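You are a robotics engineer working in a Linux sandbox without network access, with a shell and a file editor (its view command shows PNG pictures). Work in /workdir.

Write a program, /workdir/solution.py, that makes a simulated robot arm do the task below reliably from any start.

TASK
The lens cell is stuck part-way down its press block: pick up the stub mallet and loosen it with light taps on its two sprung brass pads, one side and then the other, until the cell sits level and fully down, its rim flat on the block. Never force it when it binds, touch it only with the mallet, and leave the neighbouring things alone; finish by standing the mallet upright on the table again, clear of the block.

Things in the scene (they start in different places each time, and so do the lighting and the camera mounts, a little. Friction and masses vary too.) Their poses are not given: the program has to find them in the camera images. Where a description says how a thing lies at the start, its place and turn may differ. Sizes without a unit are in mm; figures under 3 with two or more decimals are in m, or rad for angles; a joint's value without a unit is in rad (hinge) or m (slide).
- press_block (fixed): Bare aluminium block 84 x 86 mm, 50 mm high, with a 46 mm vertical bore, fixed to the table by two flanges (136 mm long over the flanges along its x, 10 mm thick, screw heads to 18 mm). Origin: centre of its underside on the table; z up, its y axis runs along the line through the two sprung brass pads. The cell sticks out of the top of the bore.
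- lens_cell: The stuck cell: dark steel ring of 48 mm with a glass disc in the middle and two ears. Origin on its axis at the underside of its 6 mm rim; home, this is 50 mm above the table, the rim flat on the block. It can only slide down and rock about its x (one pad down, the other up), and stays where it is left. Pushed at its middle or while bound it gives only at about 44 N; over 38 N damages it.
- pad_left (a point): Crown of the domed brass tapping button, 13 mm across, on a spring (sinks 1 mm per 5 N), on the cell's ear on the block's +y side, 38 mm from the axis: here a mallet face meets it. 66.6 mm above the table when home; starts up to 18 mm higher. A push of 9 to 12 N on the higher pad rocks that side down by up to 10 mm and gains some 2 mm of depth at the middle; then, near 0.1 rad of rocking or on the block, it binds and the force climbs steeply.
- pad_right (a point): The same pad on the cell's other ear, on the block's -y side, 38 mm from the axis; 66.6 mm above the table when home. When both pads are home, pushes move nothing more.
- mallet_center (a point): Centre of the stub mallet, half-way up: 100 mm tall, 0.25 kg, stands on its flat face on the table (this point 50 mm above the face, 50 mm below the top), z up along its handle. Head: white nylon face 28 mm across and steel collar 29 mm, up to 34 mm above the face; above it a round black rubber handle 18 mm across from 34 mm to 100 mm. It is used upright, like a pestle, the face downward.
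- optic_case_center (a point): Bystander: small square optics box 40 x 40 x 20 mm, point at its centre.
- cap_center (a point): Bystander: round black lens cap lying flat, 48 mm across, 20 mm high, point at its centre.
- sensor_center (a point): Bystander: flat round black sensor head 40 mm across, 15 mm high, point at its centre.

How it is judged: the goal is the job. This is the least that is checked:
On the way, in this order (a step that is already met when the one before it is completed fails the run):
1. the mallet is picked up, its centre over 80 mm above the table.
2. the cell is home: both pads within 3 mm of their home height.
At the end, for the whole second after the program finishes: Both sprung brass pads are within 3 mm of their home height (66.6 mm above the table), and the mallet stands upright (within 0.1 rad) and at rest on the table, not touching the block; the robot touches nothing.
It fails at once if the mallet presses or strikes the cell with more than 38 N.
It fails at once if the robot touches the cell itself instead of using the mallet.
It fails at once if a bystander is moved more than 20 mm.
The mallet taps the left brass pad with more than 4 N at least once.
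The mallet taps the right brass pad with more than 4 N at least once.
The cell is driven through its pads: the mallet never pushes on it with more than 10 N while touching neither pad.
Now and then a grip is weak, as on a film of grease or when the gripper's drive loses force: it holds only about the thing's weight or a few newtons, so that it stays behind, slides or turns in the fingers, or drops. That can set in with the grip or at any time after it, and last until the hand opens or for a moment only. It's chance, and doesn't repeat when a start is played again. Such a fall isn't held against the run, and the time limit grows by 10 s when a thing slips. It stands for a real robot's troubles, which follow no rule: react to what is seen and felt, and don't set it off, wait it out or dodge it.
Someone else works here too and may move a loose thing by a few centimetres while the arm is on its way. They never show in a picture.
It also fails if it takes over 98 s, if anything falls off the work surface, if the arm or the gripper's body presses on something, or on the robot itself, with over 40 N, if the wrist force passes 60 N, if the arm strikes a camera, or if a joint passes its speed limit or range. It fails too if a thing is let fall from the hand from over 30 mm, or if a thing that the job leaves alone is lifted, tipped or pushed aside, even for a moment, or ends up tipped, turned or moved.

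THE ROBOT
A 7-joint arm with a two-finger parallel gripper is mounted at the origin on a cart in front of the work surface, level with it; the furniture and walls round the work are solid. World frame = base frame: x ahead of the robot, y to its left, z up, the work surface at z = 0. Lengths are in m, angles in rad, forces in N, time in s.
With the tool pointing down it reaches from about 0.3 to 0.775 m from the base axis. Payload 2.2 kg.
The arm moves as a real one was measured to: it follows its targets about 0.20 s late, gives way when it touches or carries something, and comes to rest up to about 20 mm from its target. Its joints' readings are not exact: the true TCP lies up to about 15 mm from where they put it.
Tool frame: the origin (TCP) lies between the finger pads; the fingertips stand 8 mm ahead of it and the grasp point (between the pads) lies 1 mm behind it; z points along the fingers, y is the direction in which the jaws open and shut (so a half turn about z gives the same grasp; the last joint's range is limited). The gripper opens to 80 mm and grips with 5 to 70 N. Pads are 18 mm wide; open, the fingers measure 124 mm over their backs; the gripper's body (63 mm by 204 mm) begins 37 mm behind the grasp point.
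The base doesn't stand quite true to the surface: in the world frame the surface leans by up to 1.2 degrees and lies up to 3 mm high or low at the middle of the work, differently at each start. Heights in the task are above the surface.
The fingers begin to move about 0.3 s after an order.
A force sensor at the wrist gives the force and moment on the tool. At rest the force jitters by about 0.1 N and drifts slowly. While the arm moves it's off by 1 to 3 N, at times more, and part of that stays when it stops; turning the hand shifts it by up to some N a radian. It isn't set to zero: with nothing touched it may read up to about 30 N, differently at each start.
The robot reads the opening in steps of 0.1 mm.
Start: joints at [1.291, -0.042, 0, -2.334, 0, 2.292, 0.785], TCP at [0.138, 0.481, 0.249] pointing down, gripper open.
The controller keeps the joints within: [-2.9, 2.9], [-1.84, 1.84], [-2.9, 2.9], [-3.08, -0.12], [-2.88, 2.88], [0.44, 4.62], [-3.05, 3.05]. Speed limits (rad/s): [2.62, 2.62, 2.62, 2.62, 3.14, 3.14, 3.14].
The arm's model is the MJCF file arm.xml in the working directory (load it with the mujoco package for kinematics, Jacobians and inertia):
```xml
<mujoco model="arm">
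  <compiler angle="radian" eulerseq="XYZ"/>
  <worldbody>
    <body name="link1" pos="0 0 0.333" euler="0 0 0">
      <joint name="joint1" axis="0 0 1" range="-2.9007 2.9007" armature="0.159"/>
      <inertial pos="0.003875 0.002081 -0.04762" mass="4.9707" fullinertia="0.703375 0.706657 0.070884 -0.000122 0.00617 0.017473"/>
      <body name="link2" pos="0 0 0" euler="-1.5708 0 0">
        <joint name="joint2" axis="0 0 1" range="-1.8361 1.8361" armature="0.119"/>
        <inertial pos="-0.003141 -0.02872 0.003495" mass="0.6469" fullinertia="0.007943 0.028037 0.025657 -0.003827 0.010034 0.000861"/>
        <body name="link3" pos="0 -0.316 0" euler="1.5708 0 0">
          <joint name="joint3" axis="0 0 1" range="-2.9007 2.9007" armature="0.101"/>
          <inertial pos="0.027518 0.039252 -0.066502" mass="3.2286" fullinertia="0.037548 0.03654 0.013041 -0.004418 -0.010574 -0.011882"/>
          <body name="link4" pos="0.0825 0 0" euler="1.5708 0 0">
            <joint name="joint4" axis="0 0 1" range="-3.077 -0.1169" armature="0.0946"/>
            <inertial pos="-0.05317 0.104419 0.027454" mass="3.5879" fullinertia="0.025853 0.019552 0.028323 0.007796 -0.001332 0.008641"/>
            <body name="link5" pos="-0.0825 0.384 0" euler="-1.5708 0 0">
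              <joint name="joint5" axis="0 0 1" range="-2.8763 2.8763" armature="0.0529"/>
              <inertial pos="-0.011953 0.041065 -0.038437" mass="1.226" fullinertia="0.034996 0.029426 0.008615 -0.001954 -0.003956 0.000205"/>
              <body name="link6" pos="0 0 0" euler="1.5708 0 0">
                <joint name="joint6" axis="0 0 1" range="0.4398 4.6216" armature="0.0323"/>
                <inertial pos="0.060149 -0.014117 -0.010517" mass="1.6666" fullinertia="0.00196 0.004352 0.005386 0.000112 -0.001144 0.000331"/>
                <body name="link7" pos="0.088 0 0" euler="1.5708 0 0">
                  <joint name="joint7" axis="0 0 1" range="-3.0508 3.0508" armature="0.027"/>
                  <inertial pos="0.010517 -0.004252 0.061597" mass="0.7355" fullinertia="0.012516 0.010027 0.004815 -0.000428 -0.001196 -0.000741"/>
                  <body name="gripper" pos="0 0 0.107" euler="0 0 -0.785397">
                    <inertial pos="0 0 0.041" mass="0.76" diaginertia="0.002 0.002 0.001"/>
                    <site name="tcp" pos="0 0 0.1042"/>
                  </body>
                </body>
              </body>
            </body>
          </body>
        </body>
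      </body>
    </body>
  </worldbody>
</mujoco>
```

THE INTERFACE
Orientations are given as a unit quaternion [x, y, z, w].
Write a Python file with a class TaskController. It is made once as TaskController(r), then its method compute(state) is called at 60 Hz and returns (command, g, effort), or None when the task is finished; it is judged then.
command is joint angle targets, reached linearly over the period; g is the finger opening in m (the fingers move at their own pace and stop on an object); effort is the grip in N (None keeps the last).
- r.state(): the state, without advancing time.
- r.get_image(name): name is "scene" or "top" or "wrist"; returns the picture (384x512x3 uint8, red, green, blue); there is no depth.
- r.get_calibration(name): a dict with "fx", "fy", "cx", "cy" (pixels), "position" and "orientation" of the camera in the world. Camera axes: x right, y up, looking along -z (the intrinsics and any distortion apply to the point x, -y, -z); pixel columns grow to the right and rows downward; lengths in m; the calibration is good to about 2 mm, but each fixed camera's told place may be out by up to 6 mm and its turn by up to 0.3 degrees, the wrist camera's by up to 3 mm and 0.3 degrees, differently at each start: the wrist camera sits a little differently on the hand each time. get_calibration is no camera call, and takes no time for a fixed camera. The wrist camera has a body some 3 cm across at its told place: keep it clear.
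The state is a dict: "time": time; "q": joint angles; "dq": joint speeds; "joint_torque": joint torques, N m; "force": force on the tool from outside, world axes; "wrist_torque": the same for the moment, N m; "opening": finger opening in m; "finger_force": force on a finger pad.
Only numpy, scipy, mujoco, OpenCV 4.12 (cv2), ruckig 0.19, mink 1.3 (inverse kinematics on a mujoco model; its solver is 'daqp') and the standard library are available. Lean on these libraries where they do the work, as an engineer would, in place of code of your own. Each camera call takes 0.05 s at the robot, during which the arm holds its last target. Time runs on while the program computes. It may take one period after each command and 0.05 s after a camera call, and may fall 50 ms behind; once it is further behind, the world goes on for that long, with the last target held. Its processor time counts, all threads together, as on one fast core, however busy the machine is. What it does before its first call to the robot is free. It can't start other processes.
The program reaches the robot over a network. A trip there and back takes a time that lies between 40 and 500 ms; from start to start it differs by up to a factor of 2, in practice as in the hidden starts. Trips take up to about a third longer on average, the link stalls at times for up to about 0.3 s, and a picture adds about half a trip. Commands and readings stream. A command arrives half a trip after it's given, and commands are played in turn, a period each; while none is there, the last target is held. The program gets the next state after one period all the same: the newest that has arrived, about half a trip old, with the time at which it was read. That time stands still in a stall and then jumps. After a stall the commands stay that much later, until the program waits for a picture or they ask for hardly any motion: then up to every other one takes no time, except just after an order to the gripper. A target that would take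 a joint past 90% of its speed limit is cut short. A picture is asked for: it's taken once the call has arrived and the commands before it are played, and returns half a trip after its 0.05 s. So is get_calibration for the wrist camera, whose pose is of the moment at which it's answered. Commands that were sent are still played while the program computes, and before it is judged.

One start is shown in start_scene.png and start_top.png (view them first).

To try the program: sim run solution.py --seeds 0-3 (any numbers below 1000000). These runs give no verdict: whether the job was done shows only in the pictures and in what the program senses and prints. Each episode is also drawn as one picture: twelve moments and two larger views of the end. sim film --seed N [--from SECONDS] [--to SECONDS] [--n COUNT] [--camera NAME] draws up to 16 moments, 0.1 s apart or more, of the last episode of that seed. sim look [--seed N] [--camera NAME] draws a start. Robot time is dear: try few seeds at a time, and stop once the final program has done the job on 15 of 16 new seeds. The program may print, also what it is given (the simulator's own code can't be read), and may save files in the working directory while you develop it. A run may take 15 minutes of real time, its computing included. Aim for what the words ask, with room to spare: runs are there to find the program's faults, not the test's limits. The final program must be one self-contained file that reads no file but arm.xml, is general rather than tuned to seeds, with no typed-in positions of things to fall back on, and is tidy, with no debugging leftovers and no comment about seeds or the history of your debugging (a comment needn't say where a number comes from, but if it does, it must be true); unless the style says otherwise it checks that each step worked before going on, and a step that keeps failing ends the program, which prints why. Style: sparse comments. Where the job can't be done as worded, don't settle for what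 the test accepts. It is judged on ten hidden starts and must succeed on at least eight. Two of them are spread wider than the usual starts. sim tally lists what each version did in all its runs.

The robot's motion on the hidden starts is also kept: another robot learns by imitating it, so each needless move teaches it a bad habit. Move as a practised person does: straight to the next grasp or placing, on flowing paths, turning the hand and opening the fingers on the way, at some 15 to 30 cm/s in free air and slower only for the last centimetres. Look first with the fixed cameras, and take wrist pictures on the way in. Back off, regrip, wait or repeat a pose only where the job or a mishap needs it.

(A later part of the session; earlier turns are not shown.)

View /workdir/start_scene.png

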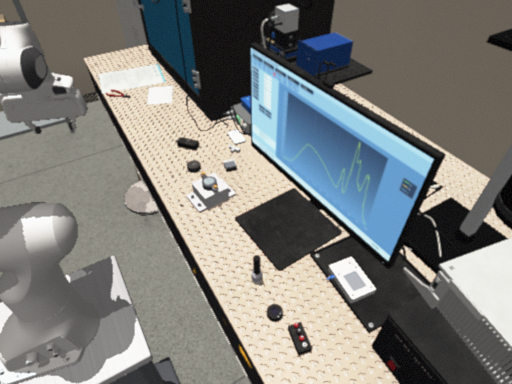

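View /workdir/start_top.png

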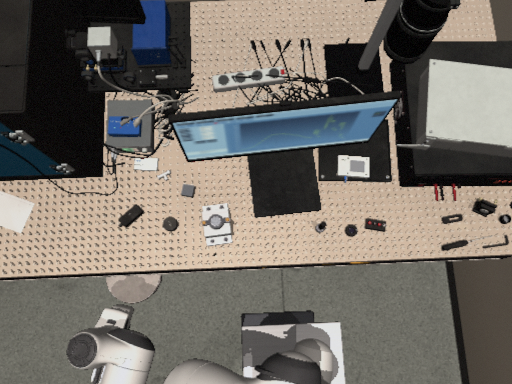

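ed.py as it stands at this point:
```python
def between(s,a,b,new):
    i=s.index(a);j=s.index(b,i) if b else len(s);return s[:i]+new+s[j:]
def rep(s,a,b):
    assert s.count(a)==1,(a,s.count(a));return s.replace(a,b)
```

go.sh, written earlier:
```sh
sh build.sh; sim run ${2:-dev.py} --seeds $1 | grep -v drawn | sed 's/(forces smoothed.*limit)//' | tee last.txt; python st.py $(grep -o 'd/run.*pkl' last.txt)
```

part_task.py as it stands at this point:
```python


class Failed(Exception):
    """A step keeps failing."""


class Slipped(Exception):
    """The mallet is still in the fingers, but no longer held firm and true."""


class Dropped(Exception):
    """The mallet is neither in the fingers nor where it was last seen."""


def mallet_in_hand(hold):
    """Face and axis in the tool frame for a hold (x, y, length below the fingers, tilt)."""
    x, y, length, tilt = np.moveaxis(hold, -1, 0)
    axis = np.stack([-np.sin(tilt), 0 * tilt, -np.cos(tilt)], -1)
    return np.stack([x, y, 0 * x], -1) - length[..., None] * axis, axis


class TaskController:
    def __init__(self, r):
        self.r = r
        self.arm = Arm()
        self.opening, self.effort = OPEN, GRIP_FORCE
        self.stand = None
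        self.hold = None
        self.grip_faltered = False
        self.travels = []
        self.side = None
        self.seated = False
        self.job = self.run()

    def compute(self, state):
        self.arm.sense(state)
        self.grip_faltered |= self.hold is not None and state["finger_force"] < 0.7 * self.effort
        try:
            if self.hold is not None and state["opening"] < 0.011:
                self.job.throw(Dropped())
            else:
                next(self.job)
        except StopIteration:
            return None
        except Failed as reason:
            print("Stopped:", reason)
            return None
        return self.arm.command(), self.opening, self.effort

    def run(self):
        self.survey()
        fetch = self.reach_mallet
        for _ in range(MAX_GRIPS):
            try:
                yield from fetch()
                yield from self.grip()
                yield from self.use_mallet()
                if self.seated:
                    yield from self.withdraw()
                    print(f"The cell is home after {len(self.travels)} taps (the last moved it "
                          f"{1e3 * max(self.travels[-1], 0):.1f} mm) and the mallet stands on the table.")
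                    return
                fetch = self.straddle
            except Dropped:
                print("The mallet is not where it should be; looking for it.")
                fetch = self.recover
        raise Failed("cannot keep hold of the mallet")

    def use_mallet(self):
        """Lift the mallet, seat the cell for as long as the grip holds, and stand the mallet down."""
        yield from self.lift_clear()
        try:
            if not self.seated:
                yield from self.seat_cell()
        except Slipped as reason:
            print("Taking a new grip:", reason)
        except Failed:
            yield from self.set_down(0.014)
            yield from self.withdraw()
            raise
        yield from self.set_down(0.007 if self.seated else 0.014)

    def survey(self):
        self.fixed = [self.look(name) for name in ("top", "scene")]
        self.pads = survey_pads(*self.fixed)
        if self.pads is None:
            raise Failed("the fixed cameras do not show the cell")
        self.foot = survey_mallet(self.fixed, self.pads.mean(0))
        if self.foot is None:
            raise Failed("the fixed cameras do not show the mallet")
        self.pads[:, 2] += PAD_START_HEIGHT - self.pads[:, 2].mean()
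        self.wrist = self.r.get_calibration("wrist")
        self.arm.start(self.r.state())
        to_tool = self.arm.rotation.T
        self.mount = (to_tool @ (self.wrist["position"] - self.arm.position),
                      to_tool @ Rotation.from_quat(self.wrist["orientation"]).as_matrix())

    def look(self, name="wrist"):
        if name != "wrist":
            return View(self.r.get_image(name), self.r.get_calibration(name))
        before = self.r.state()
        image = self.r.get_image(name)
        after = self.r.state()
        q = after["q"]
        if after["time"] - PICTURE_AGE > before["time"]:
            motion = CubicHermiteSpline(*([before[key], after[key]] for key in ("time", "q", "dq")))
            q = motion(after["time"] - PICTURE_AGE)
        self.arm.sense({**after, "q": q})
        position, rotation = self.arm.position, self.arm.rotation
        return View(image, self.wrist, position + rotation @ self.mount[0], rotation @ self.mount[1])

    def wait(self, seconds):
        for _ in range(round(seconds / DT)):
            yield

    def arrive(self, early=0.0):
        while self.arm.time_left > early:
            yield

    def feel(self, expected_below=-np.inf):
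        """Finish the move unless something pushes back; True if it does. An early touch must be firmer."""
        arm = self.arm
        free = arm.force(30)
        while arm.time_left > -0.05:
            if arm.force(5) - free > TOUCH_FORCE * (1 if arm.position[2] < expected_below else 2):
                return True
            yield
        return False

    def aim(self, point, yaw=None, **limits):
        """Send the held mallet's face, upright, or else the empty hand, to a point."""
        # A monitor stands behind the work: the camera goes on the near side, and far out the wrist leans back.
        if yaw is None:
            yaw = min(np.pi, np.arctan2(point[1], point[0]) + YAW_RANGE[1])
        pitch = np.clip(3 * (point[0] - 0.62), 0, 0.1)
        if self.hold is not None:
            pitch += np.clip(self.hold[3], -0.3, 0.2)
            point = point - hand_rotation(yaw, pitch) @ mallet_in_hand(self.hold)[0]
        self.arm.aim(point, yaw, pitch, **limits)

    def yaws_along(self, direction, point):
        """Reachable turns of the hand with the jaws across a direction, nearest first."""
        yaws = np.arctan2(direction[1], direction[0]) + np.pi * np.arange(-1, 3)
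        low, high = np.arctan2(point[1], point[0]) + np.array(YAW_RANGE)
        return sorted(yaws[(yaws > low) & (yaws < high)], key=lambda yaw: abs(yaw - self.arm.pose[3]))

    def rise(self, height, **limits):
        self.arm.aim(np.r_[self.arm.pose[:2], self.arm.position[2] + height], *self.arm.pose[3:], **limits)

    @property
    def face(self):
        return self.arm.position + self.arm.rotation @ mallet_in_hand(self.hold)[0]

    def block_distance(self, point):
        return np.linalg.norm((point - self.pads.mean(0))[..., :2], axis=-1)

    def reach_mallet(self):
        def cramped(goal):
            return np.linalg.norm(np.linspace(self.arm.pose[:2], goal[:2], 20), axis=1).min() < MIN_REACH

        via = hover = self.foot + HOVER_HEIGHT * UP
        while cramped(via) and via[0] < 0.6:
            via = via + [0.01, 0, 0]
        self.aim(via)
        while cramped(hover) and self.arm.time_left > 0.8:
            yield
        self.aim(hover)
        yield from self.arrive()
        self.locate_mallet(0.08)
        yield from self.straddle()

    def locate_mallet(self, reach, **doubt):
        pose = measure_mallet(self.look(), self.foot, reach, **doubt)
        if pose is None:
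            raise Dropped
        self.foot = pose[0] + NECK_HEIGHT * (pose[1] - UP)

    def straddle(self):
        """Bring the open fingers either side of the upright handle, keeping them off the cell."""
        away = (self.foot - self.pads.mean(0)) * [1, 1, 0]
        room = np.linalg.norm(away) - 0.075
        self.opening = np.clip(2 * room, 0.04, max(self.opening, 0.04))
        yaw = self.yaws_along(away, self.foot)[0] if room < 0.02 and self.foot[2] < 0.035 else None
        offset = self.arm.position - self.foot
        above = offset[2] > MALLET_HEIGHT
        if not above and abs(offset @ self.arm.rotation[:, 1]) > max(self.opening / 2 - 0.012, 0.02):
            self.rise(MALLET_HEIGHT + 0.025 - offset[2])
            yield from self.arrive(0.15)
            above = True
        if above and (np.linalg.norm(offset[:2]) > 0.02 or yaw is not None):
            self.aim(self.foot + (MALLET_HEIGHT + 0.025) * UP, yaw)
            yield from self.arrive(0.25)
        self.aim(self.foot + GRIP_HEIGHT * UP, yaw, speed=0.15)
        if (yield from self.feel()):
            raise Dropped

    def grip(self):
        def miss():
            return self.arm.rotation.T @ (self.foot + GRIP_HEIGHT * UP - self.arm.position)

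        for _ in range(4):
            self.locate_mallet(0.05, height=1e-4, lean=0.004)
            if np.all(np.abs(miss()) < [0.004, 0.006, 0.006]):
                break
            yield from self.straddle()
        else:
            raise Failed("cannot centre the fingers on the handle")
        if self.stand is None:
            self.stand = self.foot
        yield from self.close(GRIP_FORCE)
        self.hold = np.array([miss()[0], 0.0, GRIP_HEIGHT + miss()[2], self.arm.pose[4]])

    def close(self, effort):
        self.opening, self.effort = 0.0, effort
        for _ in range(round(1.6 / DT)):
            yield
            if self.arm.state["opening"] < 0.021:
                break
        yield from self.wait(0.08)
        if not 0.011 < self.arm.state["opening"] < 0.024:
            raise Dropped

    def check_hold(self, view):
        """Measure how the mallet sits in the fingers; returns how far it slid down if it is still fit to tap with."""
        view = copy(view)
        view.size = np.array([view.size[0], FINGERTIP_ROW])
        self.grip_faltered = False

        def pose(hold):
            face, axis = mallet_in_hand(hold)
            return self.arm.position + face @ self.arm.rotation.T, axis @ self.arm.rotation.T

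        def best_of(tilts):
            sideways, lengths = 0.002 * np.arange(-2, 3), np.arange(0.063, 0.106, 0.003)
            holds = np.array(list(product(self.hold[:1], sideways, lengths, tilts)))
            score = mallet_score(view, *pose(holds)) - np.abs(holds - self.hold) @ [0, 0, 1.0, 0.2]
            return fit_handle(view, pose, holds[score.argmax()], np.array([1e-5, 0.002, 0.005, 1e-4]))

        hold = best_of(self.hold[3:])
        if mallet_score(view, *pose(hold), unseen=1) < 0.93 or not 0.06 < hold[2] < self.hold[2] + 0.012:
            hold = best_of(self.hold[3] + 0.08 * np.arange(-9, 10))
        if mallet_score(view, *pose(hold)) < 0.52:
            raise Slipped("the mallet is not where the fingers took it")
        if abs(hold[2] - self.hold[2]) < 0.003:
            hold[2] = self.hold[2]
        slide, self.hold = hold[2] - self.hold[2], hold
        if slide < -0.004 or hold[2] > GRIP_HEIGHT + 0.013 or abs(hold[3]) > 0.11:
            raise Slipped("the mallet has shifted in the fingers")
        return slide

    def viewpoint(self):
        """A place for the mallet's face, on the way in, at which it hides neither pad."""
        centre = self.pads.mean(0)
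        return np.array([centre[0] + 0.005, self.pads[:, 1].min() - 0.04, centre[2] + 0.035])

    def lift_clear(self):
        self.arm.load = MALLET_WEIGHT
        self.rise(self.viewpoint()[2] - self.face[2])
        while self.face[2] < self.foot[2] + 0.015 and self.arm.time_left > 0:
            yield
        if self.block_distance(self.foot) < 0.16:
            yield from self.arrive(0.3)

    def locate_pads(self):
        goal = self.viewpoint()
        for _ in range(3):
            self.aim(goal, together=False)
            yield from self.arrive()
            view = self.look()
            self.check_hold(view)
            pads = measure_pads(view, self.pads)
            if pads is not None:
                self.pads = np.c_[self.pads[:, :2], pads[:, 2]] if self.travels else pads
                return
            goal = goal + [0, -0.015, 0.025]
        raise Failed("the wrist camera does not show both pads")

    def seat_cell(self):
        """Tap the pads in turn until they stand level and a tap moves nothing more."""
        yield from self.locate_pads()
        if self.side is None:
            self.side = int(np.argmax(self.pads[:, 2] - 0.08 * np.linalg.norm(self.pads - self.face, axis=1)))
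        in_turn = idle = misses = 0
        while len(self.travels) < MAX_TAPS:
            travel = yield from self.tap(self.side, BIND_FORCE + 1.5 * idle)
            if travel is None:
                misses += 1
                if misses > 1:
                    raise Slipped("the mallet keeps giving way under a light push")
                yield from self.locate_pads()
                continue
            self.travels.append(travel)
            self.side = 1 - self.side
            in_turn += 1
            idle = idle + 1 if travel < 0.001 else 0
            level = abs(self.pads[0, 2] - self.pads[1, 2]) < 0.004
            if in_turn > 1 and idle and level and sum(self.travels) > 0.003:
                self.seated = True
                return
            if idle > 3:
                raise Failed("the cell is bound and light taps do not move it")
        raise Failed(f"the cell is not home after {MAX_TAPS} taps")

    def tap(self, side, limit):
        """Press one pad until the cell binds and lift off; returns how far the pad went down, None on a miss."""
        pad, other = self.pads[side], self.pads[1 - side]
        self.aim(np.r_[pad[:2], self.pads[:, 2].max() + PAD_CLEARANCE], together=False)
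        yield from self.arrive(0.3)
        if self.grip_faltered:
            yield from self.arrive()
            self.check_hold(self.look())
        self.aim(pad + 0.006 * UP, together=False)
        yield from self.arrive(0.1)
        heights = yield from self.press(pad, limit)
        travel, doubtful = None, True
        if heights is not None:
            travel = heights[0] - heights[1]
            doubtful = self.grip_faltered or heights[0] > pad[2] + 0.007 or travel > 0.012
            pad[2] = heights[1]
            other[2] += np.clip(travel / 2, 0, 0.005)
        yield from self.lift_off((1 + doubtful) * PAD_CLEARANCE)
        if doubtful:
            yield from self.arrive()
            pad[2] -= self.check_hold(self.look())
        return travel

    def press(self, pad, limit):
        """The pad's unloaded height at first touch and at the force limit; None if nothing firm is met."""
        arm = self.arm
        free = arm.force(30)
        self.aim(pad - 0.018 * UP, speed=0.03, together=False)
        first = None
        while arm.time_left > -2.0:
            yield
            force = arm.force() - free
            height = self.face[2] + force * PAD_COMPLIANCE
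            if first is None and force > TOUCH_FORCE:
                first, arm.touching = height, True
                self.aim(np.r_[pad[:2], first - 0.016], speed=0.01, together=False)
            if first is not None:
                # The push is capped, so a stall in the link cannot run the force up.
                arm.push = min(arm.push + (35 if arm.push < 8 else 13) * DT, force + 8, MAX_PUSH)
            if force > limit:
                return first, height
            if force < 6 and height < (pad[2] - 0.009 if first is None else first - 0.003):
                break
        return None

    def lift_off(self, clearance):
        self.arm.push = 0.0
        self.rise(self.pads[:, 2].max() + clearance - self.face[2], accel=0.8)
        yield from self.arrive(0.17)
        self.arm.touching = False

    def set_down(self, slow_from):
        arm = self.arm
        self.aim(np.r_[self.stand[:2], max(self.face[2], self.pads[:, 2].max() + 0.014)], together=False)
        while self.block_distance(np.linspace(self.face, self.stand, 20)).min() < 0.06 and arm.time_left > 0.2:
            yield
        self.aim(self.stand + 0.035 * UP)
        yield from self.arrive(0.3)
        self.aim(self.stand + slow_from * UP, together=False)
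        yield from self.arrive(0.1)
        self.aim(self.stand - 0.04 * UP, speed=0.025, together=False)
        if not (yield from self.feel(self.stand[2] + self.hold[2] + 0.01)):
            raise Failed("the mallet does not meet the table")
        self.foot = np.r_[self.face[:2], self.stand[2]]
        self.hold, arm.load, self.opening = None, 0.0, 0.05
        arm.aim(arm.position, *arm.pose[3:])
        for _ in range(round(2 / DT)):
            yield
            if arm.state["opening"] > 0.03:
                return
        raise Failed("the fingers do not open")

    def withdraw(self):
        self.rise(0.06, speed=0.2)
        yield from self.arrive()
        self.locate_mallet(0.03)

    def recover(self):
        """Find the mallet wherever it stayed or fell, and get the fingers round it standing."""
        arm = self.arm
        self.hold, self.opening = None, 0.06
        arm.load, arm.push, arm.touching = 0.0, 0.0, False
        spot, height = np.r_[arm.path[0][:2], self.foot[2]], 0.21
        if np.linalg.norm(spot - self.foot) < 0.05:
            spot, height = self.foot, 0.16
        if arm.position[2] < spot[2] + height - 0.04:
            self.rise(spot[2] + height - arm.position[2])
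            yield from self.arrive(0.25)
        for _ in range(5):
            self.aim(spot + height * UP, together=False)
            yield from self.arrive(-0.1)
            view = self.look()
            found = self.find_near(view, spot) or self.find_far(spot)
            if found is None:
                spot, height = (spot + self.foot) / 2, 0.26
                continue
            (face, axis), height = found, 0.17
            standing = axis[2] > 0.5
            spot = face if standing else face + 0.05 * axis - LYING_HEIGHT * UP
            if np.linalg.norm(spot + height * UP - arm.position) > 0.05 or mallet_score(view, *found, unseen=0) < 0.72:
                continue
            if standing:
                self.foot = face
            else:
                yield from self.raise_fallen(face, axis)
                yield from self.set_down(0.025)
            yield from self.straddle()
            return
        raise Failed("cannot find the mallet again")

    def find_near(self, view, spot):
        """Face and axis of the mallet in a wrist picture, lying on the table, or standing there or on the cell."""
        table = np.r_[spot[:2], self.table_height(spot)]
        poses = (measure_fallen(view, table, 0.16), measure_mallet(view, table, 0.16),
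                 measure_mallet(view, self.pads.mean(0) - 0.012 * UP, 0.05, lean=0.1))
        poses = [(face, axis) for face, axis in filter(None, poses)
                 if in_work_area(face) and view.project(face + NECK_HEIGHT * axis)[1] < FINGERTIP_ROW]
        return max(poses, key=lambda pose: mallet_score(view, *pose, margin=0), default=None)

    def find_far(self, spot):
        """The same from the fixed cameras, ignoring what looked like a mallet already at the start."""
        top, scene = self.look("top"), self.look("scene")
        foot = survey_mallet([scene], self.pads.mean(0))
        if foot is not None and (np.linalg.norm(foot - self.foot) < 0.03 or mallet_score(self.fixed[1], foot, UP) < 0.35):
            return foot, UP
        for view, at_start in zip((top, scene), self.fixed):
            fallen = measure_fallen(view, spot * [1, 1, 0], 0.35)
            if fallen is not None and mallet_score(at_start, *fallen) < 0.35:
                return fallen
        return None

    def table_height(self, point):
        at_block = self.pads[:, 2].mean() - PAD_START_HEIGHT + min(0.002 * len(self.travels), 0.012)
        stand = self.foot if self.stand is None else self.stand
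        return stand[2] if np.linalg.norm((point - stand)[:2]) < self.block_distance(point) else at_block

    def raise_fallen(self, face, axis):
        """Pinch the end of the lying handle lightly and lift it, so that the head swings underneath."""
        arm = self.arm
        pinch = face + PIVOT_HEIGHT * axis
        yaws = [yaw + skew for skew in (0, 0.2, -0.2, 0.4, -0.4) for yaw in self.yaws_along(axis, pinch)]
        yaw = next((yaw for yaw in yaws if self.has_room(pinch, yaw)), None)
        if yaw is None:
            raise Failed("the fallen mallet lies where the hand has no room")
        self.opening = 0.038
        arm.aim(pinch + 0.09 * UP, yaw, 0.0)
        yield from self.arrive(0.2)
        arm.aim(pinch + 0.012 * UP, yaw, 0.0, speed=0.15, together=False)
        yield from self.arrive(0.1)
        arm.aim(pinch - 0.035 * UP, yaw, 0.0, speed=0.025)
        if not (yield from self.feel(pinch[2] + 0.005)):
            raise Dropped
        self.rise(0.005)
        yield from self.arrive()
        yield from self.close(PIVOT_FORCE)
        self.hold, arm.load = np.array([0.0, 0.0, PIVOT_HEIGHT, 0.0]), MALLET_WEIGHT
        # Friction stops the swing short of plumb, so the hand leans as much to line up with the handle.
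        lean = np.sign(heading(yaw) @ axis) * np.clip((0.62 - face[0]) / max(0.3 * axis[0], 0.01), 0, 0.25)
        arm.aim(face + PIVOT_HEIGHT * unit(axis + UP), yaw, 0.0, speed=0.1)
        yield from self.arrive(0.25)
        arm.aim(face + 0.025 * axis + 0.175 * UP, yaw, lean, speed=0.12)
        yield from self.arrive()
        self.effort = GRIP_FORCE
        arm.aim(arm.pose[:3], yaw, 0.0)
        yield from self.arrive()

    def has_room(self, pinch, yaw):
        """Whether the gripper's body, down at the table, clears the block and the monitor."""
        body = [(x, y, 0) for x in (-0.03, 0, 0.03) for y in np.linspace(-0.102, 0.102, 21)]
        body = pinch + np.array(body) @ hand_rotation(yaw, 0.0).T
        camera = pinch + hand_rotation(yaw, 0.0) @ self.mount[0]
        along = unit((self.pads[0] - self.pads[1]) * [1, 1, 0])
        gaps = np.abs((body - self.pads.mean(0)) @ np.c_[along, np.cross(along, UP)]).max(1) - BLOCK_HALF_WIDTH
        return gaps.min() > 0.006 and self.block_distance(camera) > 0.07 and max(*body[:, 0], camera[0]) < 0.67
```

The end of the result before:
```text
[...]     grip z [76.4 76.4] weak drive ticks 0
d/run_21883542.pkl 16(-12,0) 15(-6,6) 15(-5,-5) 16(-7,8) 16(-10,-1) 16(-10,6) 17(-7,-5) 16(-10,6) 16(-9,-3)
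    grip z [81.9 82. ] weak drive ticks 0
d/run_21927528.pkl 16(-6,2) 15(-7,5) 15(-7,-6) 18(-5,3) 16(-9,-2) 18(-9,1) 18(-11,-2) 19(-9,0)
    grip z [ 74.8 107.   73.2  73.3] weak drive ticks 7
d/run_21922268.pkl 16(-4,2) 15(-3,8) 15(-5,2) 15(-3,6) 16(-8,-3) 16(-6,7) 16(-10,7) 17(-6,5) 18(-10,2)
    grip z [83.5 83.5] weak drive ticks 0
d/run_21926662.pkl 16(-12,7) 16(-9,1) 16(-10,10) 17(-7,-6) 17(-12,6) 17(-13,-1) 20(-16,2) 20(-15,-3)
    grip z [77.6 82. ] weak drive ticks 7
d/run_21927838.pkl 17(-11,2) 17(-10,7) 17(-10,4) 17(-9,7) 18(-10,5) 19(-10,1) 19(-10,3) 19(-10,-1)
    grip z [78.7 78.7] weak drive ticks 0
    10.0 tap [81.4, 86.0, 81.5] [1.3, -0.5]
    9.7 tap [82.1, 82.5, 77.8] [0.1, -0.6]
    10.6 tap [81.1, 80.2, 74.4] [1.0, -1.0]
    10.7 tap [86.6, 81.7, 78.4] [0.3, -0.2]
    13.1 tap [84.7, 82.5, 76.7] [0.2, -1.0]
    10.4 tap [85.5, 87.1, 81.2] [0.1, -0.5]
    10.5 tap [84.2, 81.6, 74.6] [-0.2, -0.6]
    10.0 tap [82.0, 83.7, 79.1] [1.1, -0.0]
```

```bash
cd /workdir; python - <<'E'
from ed import *
s=open('part_task.py').read()
s=rep(s,'''            doubtful = self.grip_faltered or heights[0]''','''            if not self.travels:
                self.pads[:, 2] += heights[0] - pad[2]
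            doubtful = self.grip_faltered or heights[0]''')
s=rep(s,"pad[2] - 0.009 if first","pad[2] - (0.009 if self.travels else 0.014) if first")
s=rep(s,'''            if force < 6 and height < (pad[2] - (0.009 if self.travels else 0.014) if first is None else first - 0.003):''','''            if force < 6 and height < (lowest if first is None else first - 0.003):''')
s=rep(s,"        first = None\n","        first, lowest = None, pad[2] - (0.009 if self.travels else 0.014)\n")
s=rep(s,"np.arange(-2, 3)","np.arange(-3, 4)")
open('part_task.py','w').write(s)
E
sh go.sh 4 | grep -v ' tap '; sh go.sh 19-20 drop1.py | grep -v ' tap '; sh go.sh 22-23 drop2.py | grep -v ' tap ';  sh go.sh 25 drop0.py | grep -v ' tap '
```

```bash
cd /workdir; cat part_head.py part_vision.py part_arm.py; awk 'length>120{print FILENAME": "FNR": "length}' solution.py; for c in $(grep -oE '^[A-Z_]+ =' solution.py | tr -d ' ='); do [ $(grep -cw $c solution.py) -lt 2 ] && echo unused $c; done; wc -l solution.py
```

```text
seed 4: ran (53.03 s, 0.33 s of it while the program computed)
  peaks : {'wrist_N': 16.5, 'joint_speed': 0.52}
  printed:
    0.6 survey [618.1, 251.9, 78.6, 556.4, 210.4, 77.4] [454.5, 31.5, 0.0]
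    3.3 straddle [466.0, 25.3, 5.6]
    5.7 grip [464.2, 27.0, 5.5] [2.5, 0.0, 72.8, 0.0]
    The mallet is not where it should be; looking for it.
    7.6 near [464.2, 27.0, 5.5] [465.9, 22.5, 6.1] [-7.9, 25.7, 999.6] [930.0]
    7.6 straddle [465.9, 22.5, 6.1]
    9.8 grip [464.3, 26.9, 6.0] [2.7, 0.0, 73.8, 0.0]
    11.7 hold [2.7, 2.1, 73.8, -0.0]
    11.7 pads [630.9, 245.4, 82.3, 568.6, 201.9, 81.0]
    17.8 hold [2.7, 2.1, 60.5, -0.0]
    Taking a new grip: the mallet has shifted in the fingers
    20.9 straddle [465.5, 25.6, 5.5]
    21.6 straddle [469.4, 25.2, 5.4]
    23.0 grip [469.5, 25.3, 5.3] [-0.1, 0.0, 74.3, 0.0]
    24.8 hold [-0.1, 0.7, 74.3, -0.0]
    24.8 pads [630.9, 245.4, 74.7, 568.6, 201.9, 82.7]
    The cell is home after 9 taps (the last moved it 0.5 mm) and the mallet stands on the table.
    d/run_22244480.pkl
1 run
d/run_22244480.pkl 16(-7,2) 15(-2,10) 16(-1,-2) 19(-7,3) 17(-1,7) 16(-8,5) 19(-3,4) 17(-4,6) 19(-6,2) 18(-4,9)
    grip z [ 78.3 114.4  79.8  69.9  79.7  79.6] weak drive ticks 9
seed 19: ran (23.97 s, 0.6 s of it while the program computed)
  peaks : {'wrist_N': 37.66, 'joint_speed': 0.55}
  printed:
    0.4 survey [531.0, 297.3, 79.1, 462.3, 263.8, 76.9] [432.0, 73.5, 0.0]
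    3.0 straddle [441.3, 67.8, 3.7]
    5.1 grip [440.0, 69.6, 3.8] [1.8, 0.0, 73.1, 0.0]
    6.9 hold [1.8, 0.8, 73.1, -0.0]
    6.9 pads [537.7, 280.9, 86.0, 469.7, 246.9, 83.9]
    DROP 9.4083
    10.4 hold [1.8, 5.3, 64.2, -0.0] [1.8, 5.8, 61.5, 80.0]
    Taking a new grip: the mallet is not where the fingers took it
    The mallet is not where it should be; looking for it.
    11.5 near [523.3, 269.7, 3.8] none [0.0]
    11.5 far [523.3, 269.7, 3.8] [560.1, 202.1, 13.0] [969.3, -245.8, 0.0]
    13.2 near [608.6, 189.8, -0.0] [600.4, 174.4, 9.5] [79.4, 49.5, 995.6] [776.5]
    13.2 straddle [600.4, 174.4, 9.5]
    14.6 straddle [620.1, 212.4, 9.4]
    16.6 straddle [639.1, 251.9, 9.3]
    18.5 straddle [660.9, 290.0, 9.4]
    20.5 straddle [681.8, 328.5, 9.2]
    Stopped: cannot centre the fingers on the handle
    d/run_22300009.pkl
seed 20: ran (57.14 s, 0.66 s of it while the program computed)
  peaks : {'wrist_N': 17.04, 'joint_speed': 0.53}; upsets: ['mallet was moved 26 mm at 2.7 s']
  printed:
    0.5 survey [440.8, 221.8, 77.4, 435.6, 145.8, 78.6] [433.5, -103.5, 0.0]
    3.7 straddle [414.0, -89.5, 11.1]
    6.0 grip [413.3, -86.8, 11.0] [1.7, 0.0, 74.2, -0.0]
    8.0 hold [1.7, 2.3, 74.2, -0.0]
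    8.0 pads [447.5, 223.3, 80.4, 443.4, 147.4, 81.6]
    DROP 10.3833
    11.4 hold [1.7, -5.4, 111.0, -0.0] [1.7, -2.3, 97.5, 80.0]
    Taking a new grip: the mallet is not where the fingers took it
    The mallet is not where it should be; looking for it.
    13.0 near [446.7, 168.8, 11.0] [536.6, 371.1, 20.9] [-437.9, -899.0, 0.0] [1000.0]
    14.6 near [514.7, 326.1, 7.9] [542.7, 374.6, 20.9] [-444.7, -895.7, 0.0] [990.7000122070312]
    27.3 straddle [414.1, -87.4, 11.0]
    28.7 grip [416.4, -84.3, 10.9] [-3.1, 0.0, 73.4, 0.0]
    30.6 hold [-3.1, 2.1, 73.4, -0.0]
    30.6 pads [447.5, 223.3, 80.9, 443.4, 147.4, 75.3]
    The cell is home after 8 taps (the last moved it 0.7 mm) and the mallet stands on the table.
    d/run_22327378.pkl
2 run
d/run_22300009.pkl 16(-8,7)
    grip z [ 76.9 175.1] weak drive ticks 34
d/run_22327378.pkl 16(-6,8) 16(0,6) 17(-3,8) 16(-2,10) 18(-4,6) 18(-3,7) 19(-4,8) 19(-4,5)
    grip z [ 85.2 176.2 177.6 178.   11.8  11.3  11.5  11.5  14.5  93.4  84.2  84.2] weak drive ticks 87
seed 22: ran (29.23 s, 2.5 s of it while the program computed)
  peaks : {'wrist_N': 8.98, 'joint_speed': 0.51}
  printed:
    0.6 survey [477.1, 309.1, 78.5, 530.1, 254.4, 77.5] [445.5, -70.5, 0.0]
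    3.6 straddle [456.5, -72.4, 2.8]
    6.0 grip [456.2, -70.4, 2.9] [0.7, 0.0, 73.2, -0.0]
    The mallet is not where it should be; looking for it.
    7.8 near [456.2, -70.4, 2.9] [456.1, -74.2, 3.2] [-0.5, 25.5, 999.7] [1000.0]
    7.8 straddle [456.1, -74.2, 3.2]
    10.1 grip [455.9, -70.2, 3.0] [0.7, 0.0, 73.7, -0.0]
    DROP 11.5917
    12.5 hold [0.7, 6.8, 58.8, -0.0] [0.7, -3.5, 88.7, 640.0]
    Taking a new grip: the mallet has shifted in the fingers
    The mallet is not where it should be; looking for it.
    13.6 near [495.4, 164.1, 3.0] none [0.0]
    13.6 far [495.4, 164.1, 3.0] [498.0, 169.4, 13.0] [868.9, -495.0, 0.0]
    15.4 near [541.4, 144.6, -0.0] [510.9, 161.8, 13.0] [920.8, -389.9, 0.0] [807.5999755859375]
    The mallet is not where it should be; looking for it.
    21.9 near [563.9, 139.3, 3.0] [632.8, 158.0, 18.2] [-6.1, -78.0, 996.9] [637.2999877929688]
    23.3 near [632.8, 158.0, 18.2] none [0.0]
    23.3 far [632.8, 158.0, 18.2] [594.0, 182.6, 13.0] [872.9, -487.9, 0.0]
    25.1 near [637.6, 158.2, -0.0] none [0.0]
    25.1 far [637.6, 158.2, -0.0] [594.4, 183.3, 13.0] [868.2, -496.3, 0.0]
    26.4 near [637.8, 158.5, -0.0] [609.4, 172.9, 13.0] [923.5, -383.5, 0.0] [711.9000244140625]
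    27.3 near [655.6, 153.7, 0.0] [610.3, 172.5, 13.0] [924.2, -382.0, 0.0] [959.7000122070312]
    Stopped: the fallen mallet lies where the hand has no room
    d/run_22388943.pkl
seed 23: ran (13.27 s, 0.43 s of it while the program computed)
  peaks : {'wrist_N': 3.73, 'joint_speed': 0.5}; upsets: ['mallet was moved 27 mm at 2.4 s']
  printed:
    0.5 survey [495.9, 313.4, 78.6, 449.9, 252.3, 77.4] [460.5, -84.0, 0.0]
    3.6 straddle [487.5, -70.8, 8.2]
    5.9 grip [487.6, -69.6, 8.1] [0.1, 0.0, 73.5, 0.0]
    DROP 7.5
    8.4 hold [0.1, 5.2, 102.7, -0.0] [0.1, -4.3, 102.8, 560.0]
    Taking a new grip: the mallet has shifted in the fingers
    The mallet is not where it should be; looking for it.
    10.2 near [478.3, 200.5, 8.1] [550.3, 127.5, 13.0] [363.5, 931.6, 0.0] [1000.0]
    11.5 near [568.5, 174.1, 0.0] [543.4, 125.8, 13.0] [367.5, 930.0, 0.0] [846.5]
    Stopped: the fallen mallet lies where the hand has no room
    d/run_22354662.pkl
2 run
d/run_22388943.pkl
    grip z [ 76.1 110.8  76.7 186.4  21.1  21.   24.1 107.6] weak drive ticks 41
d/run_22354662.pkl
    grip z [ 81.6 185.4] weak drive ticks 23
seed 25: ran (55.51 s, 3.2 s of it while the program computed)
  peaks : {'wrist_N': 3.19, 'joint_speed': 0.47}
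  printed:
    0.5 survey [455.0, 186.1, 76.8, 436.8, 111.4, 79.2] [451.5, -211.5, 0.0]
    3.9 straddle [457.6, -215.3, 10.4]
    6.0 grip [457.9, -213.6, 10.2] [-0.0, 0.0, 73.4, -0.0]
    TOPPLE
    The mallet is not where it should be; looking for it.
    11.0 near [457.9, -213.6, 10.2] none [0.0]
    11.0 far [457.9, -213.6, 10.2] [549.0, -9.0, 0.0] [0.0, 0.0, 1000.0]
    13.0 near [549.0, -9.0, 0.0] none [0.0]
    13.0 far [549.0, -9.0, 0.0] [434.6, -188.5, 13.0] [683.9, -729.6, 0.0]
    15.4 near [468.7, -225.0, -0.0] [469.4, -225.0, -9.0] [25.0, -107.8, 993.9] [807.7000122070312]
    15.4 straddle [469.4, -225.0, -9.0]
    16.9 straddle [491.8, -187.3, -8.9]
    18.9 straddle [511.8, -149.4, -8.8]
    The mallet is not where it should be; looking for it.
    22.0 near [511.8, -149.4, -8.8] none [0.0]
    22.0 far [511.8, -149.4, -8.8] [633.0, 63.0, 0.0] [0.0, 0.0, 1000.0]
    24.1 near [633.0, 63.0, 0.0] none [0.0]
    24.1 far [633.0, 63.0, 0.0] [435.3, -187.8, 13.0] [675.9, -737.0, 0.0]
    26.8 near [469.1, -224.6, -0.0] [464.8, -222.2, 1.7] [68.1, -146.5, 986.9] [811.4000244140625]
    26.8 straddle [464.8, -222.2, 1.7]
    28.2 straddle [485.9, -184.4, 1.8]
    30.2 straddle [470.5, -220.3, 1.9]
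    The mallet is not where it should be; looking for it.
    33.4 near [470.5, -220.3, 1.9] [470.9, -225.6, -11.5] [13.9, -84.9, 996.3] [818.0]
    33.4 straddle [470.9, -225.6, -11.5]
    34.8 straddle [494.1, -188.7, -11.6]
    36.9 straddle [474.4, -223.8, -11.5]
    The mallet is not where it should be; looking for it.
    40.0 near [474.4, -223.8, -11.5] [471.2, -224.9, -13.4] [16.4, -96.9, 995.2] [809.5]
    40.0 straddle [471.2, -224.9, -13.4]
    41.3 straddle [494.2, -187.0, -13.5]
    43.2 straddle [514.0, -148.8, -13.6]
    The mallet is not where it should be; looking for it.
    46.4 near [514.0, -148.8, -13.6] none [0.0]
    46.4 far [514.0, -148.8, -13.6] [633.0, 57.0, 0.0] [0.0, 0.0, 1000.0]
    48.4 near [633.0, 57.0, 0.0] none [0.0]
    48.4 far [633.0, 57.0, 0.0] [434.2, -188.8, 13.0] [691.0, -722.9, 0.0]
    51.0 near [468.8, -224.9, -0.0] [400.2, -196.1, 28.4] [-25.5, 4.0, 999.7] [748.5999755859375]
    52.4 near [400.2, -196.1, 28.4] [428.0, -212.9, 34.2] [-76.6, -10.5, 997.0] [711.7000122070312]
    53.4 near [428.0, -212.9, 34.2] none [0.0]
    53.4 far [428.0, -212.9, 34.2] [507.0, 24.0, 0.0] [0.0, 0.0, 1000.0]
    Stopped: cannot find the mallet again
    d/run_22496047.pkl
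1 run
```

```text
"""Seat a stuck lens cell by tapping its two brass pads in turn with the stub mallet."""
from collections import deque
from copy import copy
from itertools import product

import cv2
import mink
import mujoco
import numpy as np
import ruckig
from scipy import ndimage
from scipy.interpolate import CubicHermiteSpline
from scipy.optimize import least_squares
from scipy.spatial.transform import Rotation

cv2.setNumThreads(1)

DT = 1 / 60
UP = np.array([0.0, 0.0, 1.0])
WORK_AREA = (0.33, 0.70), (-0.42, 0.48)

BLOCK_HALF_WIDTH = 0.043
PAD_SPAN = 0.076
PAD_RADIUS = 0.0065
PAD_START_HEIGHT = 0.078
RING_RADIUS = 0.020
HANDLE_RADIUS = 0.0087
NECK_HEIGHT = 0.041
MALLET_HEIGHT = 0.100
LYING_HEIGHT = 0.013
MALLET_WEIGHT = 2.5

MIN_REACH = 0.34
YAW_RANGE = -2.0, 3.55
OPEN = 0.08
GRIP_FORCE = 65.0
GRIP_HEIGHT = 0.074
PIVOT_FORCE = 5.0
PIVOT_HEIGHT = 0.08
HOVER_HEIGHT = 0.15
FINGERTIP_ROW = 282
PICTURE_AGE = 0.12
TOUCH_FORCE = 3.5
BIND_FORCE = 14.5
MAX_PUSH = 21.0
PAD_CLEARANCE = 0.015
PAD_COMPLIANCE = 0.00024
MAX_TAPS = 18
MAX_GRIPS = 6

# Model of the arm's servo, which agrees with its logged joint torques.
JOINT_STIFFNESS = np.diag([40.0, 30, 50, 25, 35, 25, 10])
JOINT_DAMPING = np.diag([4.0, 6, 5, 5, 3, 2, 1])
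FLANGE_STIFFNESS = np.repeat([400.0, 15], 3)
FLANGE_DAMPING = np.repeat([37.0, 2], 3)
JOINT_FRICTION = np.array([0.8, 1.1, 0.72, 0.8, 0.8, 0.57, 0.35])
HAND_SAG = 3.6


def unit(v):
    return v / (np.linalg.norm(v, axis=-1, keepdims=True) + 1e-12)


def heading(angle):
    return np.stack([np.cos(angle), np.sin(angle), np.zeros_like(angle)], -1)


def grid(xs, ys, z, step):
    x, y = np.meshgrid(np.arange(*xs, step), np.arange(*ys, step), indexing="ij")
    return np.stack([x, y, np.full_like(x, z)], -1)


def in_work_area(points):
    low, high = np.transpose(WORK_AREA)
    return np.all((points[..., :2] > low) & (points[..., :2] < high), -1)


def sample(image, pixels):
    return ndimage.map_coordinates(image, [pixels[..., 1], pixels[..., 0]], order=1, mode="nearest")


class View:
    """A picture with the camera that took it."""

    def __init__(self, image, calibration, position=None, rotation=None):
        self.focal = np.array([calibration["fx"], calibration["fy"]])
        self.centre = np.array([calibration["cx"], calibration["cy"]])
        self.size = np.array(image.shape[1::-1])
        self.position = np.array(calibration["position"]) if position is None else position
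        self.rotation = Rotation.from_quat(calibration["orientation"]).as_matrix() if rotation is None else rotation
        rgb = cv2.GaussianBlur(image.astype(np.float32), (0, 0), 0.6)
        self.light = np.log(cv2.cvtColor(rgb, cv2.COLOR_RGB2GRAY) + 6)
        self.brass = np.log((np.minimum(rgb[..., 0], 1.5 * rgb[..., 1]) + 10) / (rgb[..., 2] + 10))

    def project(self, points):
        local = (points - self.position) @ self.rotation * [1, -1, -1]
        return self.centre + self.focal * local[..., :2] / np.maximum(local[..., 2:], 1e-3)

    def ray(self, pixel):
        x, y = (pixel - self.centre) / self.focal
        return unit(self.rotation @ [x, -y, -1])

    def shows(self, pixels, margin=2):
        return np.all((pixels > margin) & (pixels < self.size - 1 - margin), -1)

    def scale(self, points):
        return self.focal[0] / np.linalg.norm(points - self.position, axis=-1)


def brass_pair(view, pads, reach):
    """Pixel centres of the two pads, sought within `reach` of where they are expected."""
    scale = view.scale(pads).mean()
    radius = PAD_RADIUS * scale
    spots = cv2.GaussianBlur(view.brass, (0, 0), radius / 2) - cv2.GaussianBlur(view.brass, (0, 0), 1.5 * radius)

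    def around(size):
        return grid((-size, size + 0.5), (-size, size + 0.5), 0, 1.0)[..., :2].reshape(-1, 2)

    pairs = view.project(pads) + around(round(reach * scale))[:, None]
    loose = cv2.dilate(spots, np.ones((int(radius) | 1,) * 2))
    found = []
    for pixel in pairs[sample(loose, pairs).min(1).argmax()]:
        near = pixel + around(round(radius))
        pixel = near[sample(spots, near).argmax()]
        if sample(spots, pixel[None])[0] < 0.06 or not view.shows(pixel, radius):
            return None
        near = pixel + around(round(1.6 * radius))
        brass = sample(view.brass, near)
        floor, peak = np.percentile(brass, [50, 97])
        weight = np.clip((brass - floor) / (peak - floor) - 0.3, 0, 0.3)
        found.append(weight @ near / weight.sum())
    return np.array(found)


def survey_pads(top, scene):
    """Both pad crowns from the fixed cameras: two brass spots astride a dark ring."""
    centres = grid(*WORK_AREA, PAD_START_HEIGHT, 0.003).reshape(-1, 1, 3)
    spokes = heading(np.arange(8) * np.pi / 4)
    ring = sample(top.light, top.project(centres - 0.008 * UP + RING_RADIUS * spokes))
    block = sample(top.light, top.project(centres - 0.02 * UP + 0.034 * spokes))
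    contrast = np.median(block, 1) - np.sort(ring, 1)[:, -2]
    likely = np.argsort(contrast)[-1500:]
    ears = heading(np.arange(36) * np.pi / 36)[:, None] * [[PAD_SPAN / 2], [-PAD_SPAN / 2]]
    pairs = centres[likely, None] + ears
    brass = sample(top.brass, top.project(pairs)).min(2) - np.median(sample(top.brass, top.project(centres)))
    score = brass + 0.3 * np.minimum(contrast[likely, None], 0.5)
    guess = pairs.reshape(-1, 2, 3)[score.argmax()]
    above, aside = brass_pair(top, guess, 0.004), brass_pair(scene, guess, 0.025)
    if above is None:
        return None
    if aside is None:
        return guess
    pads = []
    for a, b in zip(above, aside):
        rays = np.array([top.ray(a), scene.ray(b)])
        depths = np.linalg.lstsq(rays.T * [1, -1], scene.position - top.position, rcond=None)[0]
        pads.append((top.position + scene.position + depths @ rays) / 2)
    return np.array(pads)


def measure_pads(view, pads):
    """Both pad crowns from one close picture; their known spacing gives the range."""
    pixels = brass_pair(view, pads, 0.03)
    if pixels is None:
        return None
    rays = np.array([view.ray(p) for p in pixels])
    rise = np.clip(pads[0, 2] - pads[1, 2], -0.008, 0.008)

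    def misfit(depths):
        span = depths[0] * rays[0] - depths[1] * rays[1]
        return 1e3 * (np.linalg.norm(span) - PAD_SPAN), 1e3 * (span[2] - rise)

    depths = least_squares(misfit, np.linalg.norm(pads - view.position, axis=1), method="lm").x
    seen = view.position + depths[:, None] * rays + 0.0055 * UP
    return seen if np.abs(seen - pads).max() < 0.035 else None


def handle_outline(view, face, axis):
    """Pixels round the mallet's black handle and their outward normals, for any batch of poses."""
    side = unit(np.cross(axis, view.position - face))
    front = np.cross(side, axis)
    front = front * np.where(np.sum(axis * (view.position - face), -1, keepdims=True) > NECK_HEIGHT, 1, -1)
    face, axis, side, front = (v[..., None, :] for v in (face, axis, side, front))
    arc, flank = np.linspace(0, np.pi, 9), np.linspace(0, 1, 10)[1:-1]
    angle = np.r_[arc, np.full(8, np.pi), arc + np.pi, np.zeros(8)][:, None]
    # A lying mallet shows a little more of its handle.
    neck = NECK_HEIGHT - 0.004 * (1 - axis[..., 2:])
    height = neck + (MALLET_HEIGHT - neck) * np.r_[np.zeros(9), flank, np.ones(9), flank[::-1]][:, None]
    pixels = view.project(face + height * axis + HANDLE_RADIUS * (np.cos(angle) * side + np.sin(angle) * front))
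    along = unit(np.roll(pixels, -1, -2) - pixels) + unit(pixels - np.roll(pixels, 1, -2))
    normals = unit(along[..., ::-1] * [1, -1])
    return pixels, normals * np.sign(np.sum(normals * (pixels - pixels.mean(-2, keepdims=True)), -1, keepdims=True))


def mallet_score(view, face, axis, unseen=0.4, margin=0.0025, contrast=0.4):
    """Near 1 where the picture shows a black handle rising from a lighter head."""
    pixels, normals = handle_outline(view, face, axis)
    step = normals * np.maximum(margin * view.scale(face), 1.4)[..., None, None]
    inside, outside = sample(view.light, pixels - step), sample(view.light, pixels + step)
    edge = np.where(view.shows(pixels), np.clip((outside - inside) / contrast, -1, 1), unseen)
    return 0.65 * edge.mean(-1) + 0.35 * edge[..., :9].mean(-1)


def fit_handle(view, pose, start, spread):
    """Refine the parameters of pose(parameters) -> (face, axis) against the handle's edges."""
    best = np.array(start, float)
    for reach in (7, 3):
        pixels, normals = handle_outline(view, *pose(best))
        offsets = np.arange(-reach, reach + 0.1, 0.5)
        lines = pixels[:, None] + offsets[:, None] * normals[:, None]
        inner, outer = (np.exp(sample(view.light, lines + s * normals[:, None])) for s in (-1, 1))
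        black = np.exp(np.median(sample(view.light, pixels - 5 * normals)))
        jump = (outer - inner) / (0.7 * inner + 0.3 * outer + black)
        edges = lines[np.arange(len(lines)), jump.argmax(1)]
        weight = np.clip(jump.max(1) / 0.35, 0, 1) * view.shows(pixels, reach)

        def misfit(p):
            gaps = np.sum((handle_outline(view, *pose(p))[0] - edges) * normals, 1)
            return np.r_[weight * gaps, 0.5 * (p - start) / spread]

        best = least_squares(misfit, best, loss="soft_l1", f_scale=0.5, x_scale=spread, ftol=1e-3).x
    return best


def survey_mallet(views, block):
    """Foot of the upright mallet from the fixed cameras."""
    feet = grid(*WORK_AREA, 0.0, 0.003)
    scores = np.zeros((len(views), *feet.shape[:2]))
    for view, score in zip(views, scores):
        light = sample(view.light, view.project(feet + 0.07 * UP))
        dark = light < ndimage.maximum_filter(light, 25) - 0.6
        dark &= np.linalg.norm((feet - block)[..., :2], axis=-1) > 0.06
        heads = feet[dark] + 0.02 * UP
        side = 0.024 * unit(np.cross(view.position - heads, UP))
        pixels = view.project(np.array([heads, heads - side, heads + side]))
        tone = sample(view.light, pixels) / 0.5 + sample(view.brass, pixels) / 0.25
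        score[dark] = np.clip(tone[1:].max(0) - tone[0], 0, 1)
        likely = score > 0.4
        score[likely] = (0.6 + 0.4 * score[likely]) * mallet_score(view, feet[likely], UP, contrast=0.6)
    agreed = ndimage.maximum_filter(scores, (1, 9, 9)).mean(0) + 0.1 * scores.max(0)
    best = feet.reshape(-1, 3)[agreed.argmax()]
    near = np.abs(feet - best).max(-1) < 0.013
    return np.mean([feet[near][score[near].argmax()] for score in scores], 0) if agreed.max() > 0.6 else None


def measure_mallet(view, guess, reach, height=0.009, lean=0.012):
    """Face and axis of the standing mallet from a close picture, given how far each may be off."""
    feet = (guess + grid((-reach, reach), (-reach, reach), 0.0, 0.003)).reshape(-1, 3)
    handle = sample(view.light, view.project(feet[:, None] + [[0.045], [0.06]] * UP)).max(1)
    front = 0.013 * unit((view.position - feet) * [1, 1, 0])
    collar = feet + (NECK_HEIGHT * UP + [front, np.cross(front, UP), np.cross(UP, front)])
    feet = feet[np.argsort(sample(view.light, view.project(collar)).min(0) - handle)[-200:]]
    # Each guess is also tried nearer and farther along its line of sight.
    sight = feet + NECK_HEIGHT * UP - view.position
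    feet = np.concatenate([feet + rise * sight / sight[:, 2:] for rise in (-height, 0.0, height)])
    foot = feet[mallet_score(view, feet, UP).argmax()]

    def pose(p):
        axis = unit(np.r_[p[3:], 1.0])
        return p[:3] + NECK_HEIGHT * (UP - axis), axis

    best = fit_handle(view, pose, np.r_[foot, 0, 0], np.array([0.01, 0.01, height, lean, lean]))
    return pose(best) if mallet_score(view, *pose(best)) > 0.62 and abs(best[2] - guess[2]) < 0.025 else None


def lying_pose(p):
    """Face and axis of a fallen mallet from (handle centre x, y, z, heading)."""
    axis = heading(p[..., 3])
    return p[..., :3] - (NECK_HEIGHT + MALLET_HEIGHT) / 2 * axis, axis


def head_score(view, face, axis):
    """Near 1 where a grey head stands out at that end of a fallen mallet."""
    across = np.array([-0.022, -0.008, 0.0, 0.008, 0.022])[:, None, None] * np.cross(axis, UP)
    pixels = view.project(face + np.linspace(0.005, 0.028, 6)[:, None] * axis + across)
    light, brass = sample(view.light, pixels), sample(view.brass, pixels)
    contrast = np.abs(light[[0, 4]] - light[[1, 3]]) / 0.5 + (brass[[0, 4]] - brass[2]) / 0.25
    handle = sample(view.light, view.project(face + [[0.07]] * axis))[0]
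    return np.clip(contrast, 0, 1).mean() * (np.median(light[1:4]) > handle + 0.4)


def measure_fallen(view, centre, reach):
    """Face and axis of the mallet lying on a surface at the height of `centre`."""
    points = centre + grid((-reach, reach), (-reach, reach), LYING_HEIGHT, 0.003)
    pixels = view.project(points)
    light = ndimage.uniform_filter(sample(view.light, pixels), 4)
    ridge = (ndimage.grey_closing(light, 11) - light) * view.shows(pixels) * in_work_area(points)
    points = points.reshape(-1, 3)[np.argsort(ridge, axis=None)[-400:]]
    turns = np.arange(20) * np.pi / 20
    poses = np.c_[np.repeat(points, len(turns), 0), np.tile(turns, len(points))]
    scores = mallet_score(view, *lying_pose(poses))
    best, found = 1.2, None
    for _ in range(3):
        guess = poses[scores.argmax()]
        scores[np.linalg.norm(poses[:, :2] - guess[:2], axis=1) < 0.025] = -1
        ends = guess, guess + [0, 0, 0, np.pi]
        guess = max(ends, key=lambda p: head_score(view, *lying_pose(p)))
        pose = lying_pose(fit_handle(view, lying_pose, guess, np.array([0.005, 0.005, 1e-5, 0.2])))
        outline, head = mallet_score(view, *pose), head_score(view, *pose)
        if outline > 0.7 and outline + head > best:
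            best, found = outline + head, pose
    return found


def hand_rotation(yaw, pitch):
    return Rotation.from_euler("xyz", [np.pi, pitch, yaw]).as_matrix()


class Arm:
    """Follows smooth paths in (x, y, z, yaw, pitch), cancelling the servo's friction and sag."""

    def __init__(self):
        self.model = mujoco.MjModel.from_xml_path("arm.xml")
        self.data = mujoco.MjData(self.model)
        self.config = mink.Configuration(self.model)
        self.task = mink.FrameTask("tcp", "site", 1.0, 0.3)
        self.posture = mink.PostureTask(self.model, [2e-3, 2e-3, 1e-2, 2e-3, 2e-2, 2e-3, 2e-3], gain=0.1)
        self.limits = [mink.ConfigurationLimit(self.model, min_distance_from_limits=0.08),
                       mink.VelocityLimit(self.model, {f"joint{i}": 1.9 for i in range(1, 8)})]
        self.generator = ruckig.Ruckig(5, DT)
        self.plan = ruckig.InputParameter(5)
        self.step = ruckig.OutputParameter(5)
        self.path = deque(maxlen=34)
        self.forces = deque(maxlen=30)
        self.speed = np.zeros(7)
        self.sliding = np.zeros(7)
        self.trim = np.zeros(3)
        self.load = 0.0
        self.push = 0.0
        self.support = 0.0
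        self.touching = False

    def start(self, state):
        self.sense(state)
        self.config.update(np.array(state["q"]))
        x_axis = self.rotation[:, 0]
        self.plan.current_position = [*self.position, np.arctan2(x_axis[1], x_axis[0]), -x_axis[2]]
        self.path.extend([self.position] * self.path.maxlen)
        self.aim(self.position, *self.pose[3:])

    def fk(self, q):
        self.data.qpos[:] = q
        mujoco.mj_kinematics(self.model, self.data)
        return self.data.site_xpos[0].copy(), self.data.site_xmat[0].reshape(3, 3).copy()

    def sense(self, state):
        self.state = state
        self.position, self.rotation = self.fk(state["q"])
        self.forces.append(state["force"][2])

    def force(self, ticks=3):
        return np.median(list(self.forces)[-ticks:])

    @property
    def pose(self):
        return np.array(self.plan.current_position)

    def aim(self, position, yaw, pitch, speed=0.28, accel=0.6, together=True):
        """Head for a pose without stopping first; unless `together`, the height goes at its own pace."""
        sync = ruckig.Synchronization
        self.plan.per_dof_synchronization = [sync.Phase if together or i != 2 else sync.No for i in range(5)]
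        way = np.abs(position - self.pose[:3]) + 1e-9
        self.plan.target_position = [*position, yaw, pitch]
        self.plan.max_velocity = [speed * way.max() / np.linalg.norm(way)] * 3 + [1.1, 0.8]
        self.plan.max_acceleration = [accel] * 3 + [3.0, 2.5]
        self.plan.max_jerk = [7 * accel] * 3 + [20.0, 20.0]
        self.time_left = np.inf

    def command(self):
        try:
            self.generator.update(self.plan, self.step)
        except ruckig.RuckigError:
            self.plan.per_dof_synchronization = [ruckig.Synchronization.No] * 5
            self.generator.update(self.plan, self.step)
        self.step.pass_to_input(self.plan)
        self.time_left = self.step.trajectory.duration - self.step.time
        pose, rest = self.pose, self.config.q
        rest[2] = 0.0
        self.posture.set_target(rest)
        self.task.set_target(mink.SE3.from_rotation_and_translation(
            mink.SO3.from_matrix(hand_rotation(*pose[3:])), pose[:3]))
        speed = mink.solve_ik(self.config, [self.task, self.posture], DT, "daqp", limits=self.limits)
        self.config.integrate_inplace(speed, DT)

        # The link's delay varies, so the error is taken to the nearest point of the recent path.
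        self.path.append(pose[:3])
        errors = np.array(self.path)[:-6] - self.position
        change = (2 * errors[np.linalg.norm(errors, axis=1).argmin()] - self.trim) * DT / 0.6
        change[2] *= not self.touching
        self.trim = np.clip(self.trim + change, -0.012, 0.012)
        return self.servo_target(self.config.q, speed)

    def servo_target(self, q, speed):
        self.data.qpos[:] = q
        mujoco.mj_forward(self.model, self.data)
        jac, inertial = np.zeros((6, 7)), np.zeros(7)
        mujoco.mj_jacBody(self.model, self.data, jac[:3], jac[3:], self.model.body("gripper").id)
        mujoco.mj_mulM(self.model, self.data, inertial, np.clip((speed - self.speed) / DT, -4, 4))
        self.speed = speed
        self.sliding = np.clip(0.95 * self.sliding + np.clip(12 * speed, -0.25, 0.25), -1, 1)
        self.support += 0.15 * (HAND_SAG + self.load - self.push - self.support)
        stiffness = JOINT_STIFFNESS + jac.T * FLANGE_STIFFNESS @ jac
        damping = JOINT_DAMPING + jac.T * FLANGE_DAMPING @ jac
        torque = JOINT_FRICTION * self.sliding + damping @ speed + 0.9 * inertial + jac[2] * self.support
        target = q + np.linalg.solve(stiffness, torque) + np.linalg.pinv(jac)[:, :3] @ self.trim
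        return np.clip(target, self.model.jnt_range[:, 0] + 0.04, self.model.jnt_range[:, 1] - 0.04)
solution.py: 835: 122
885 solution.py
```

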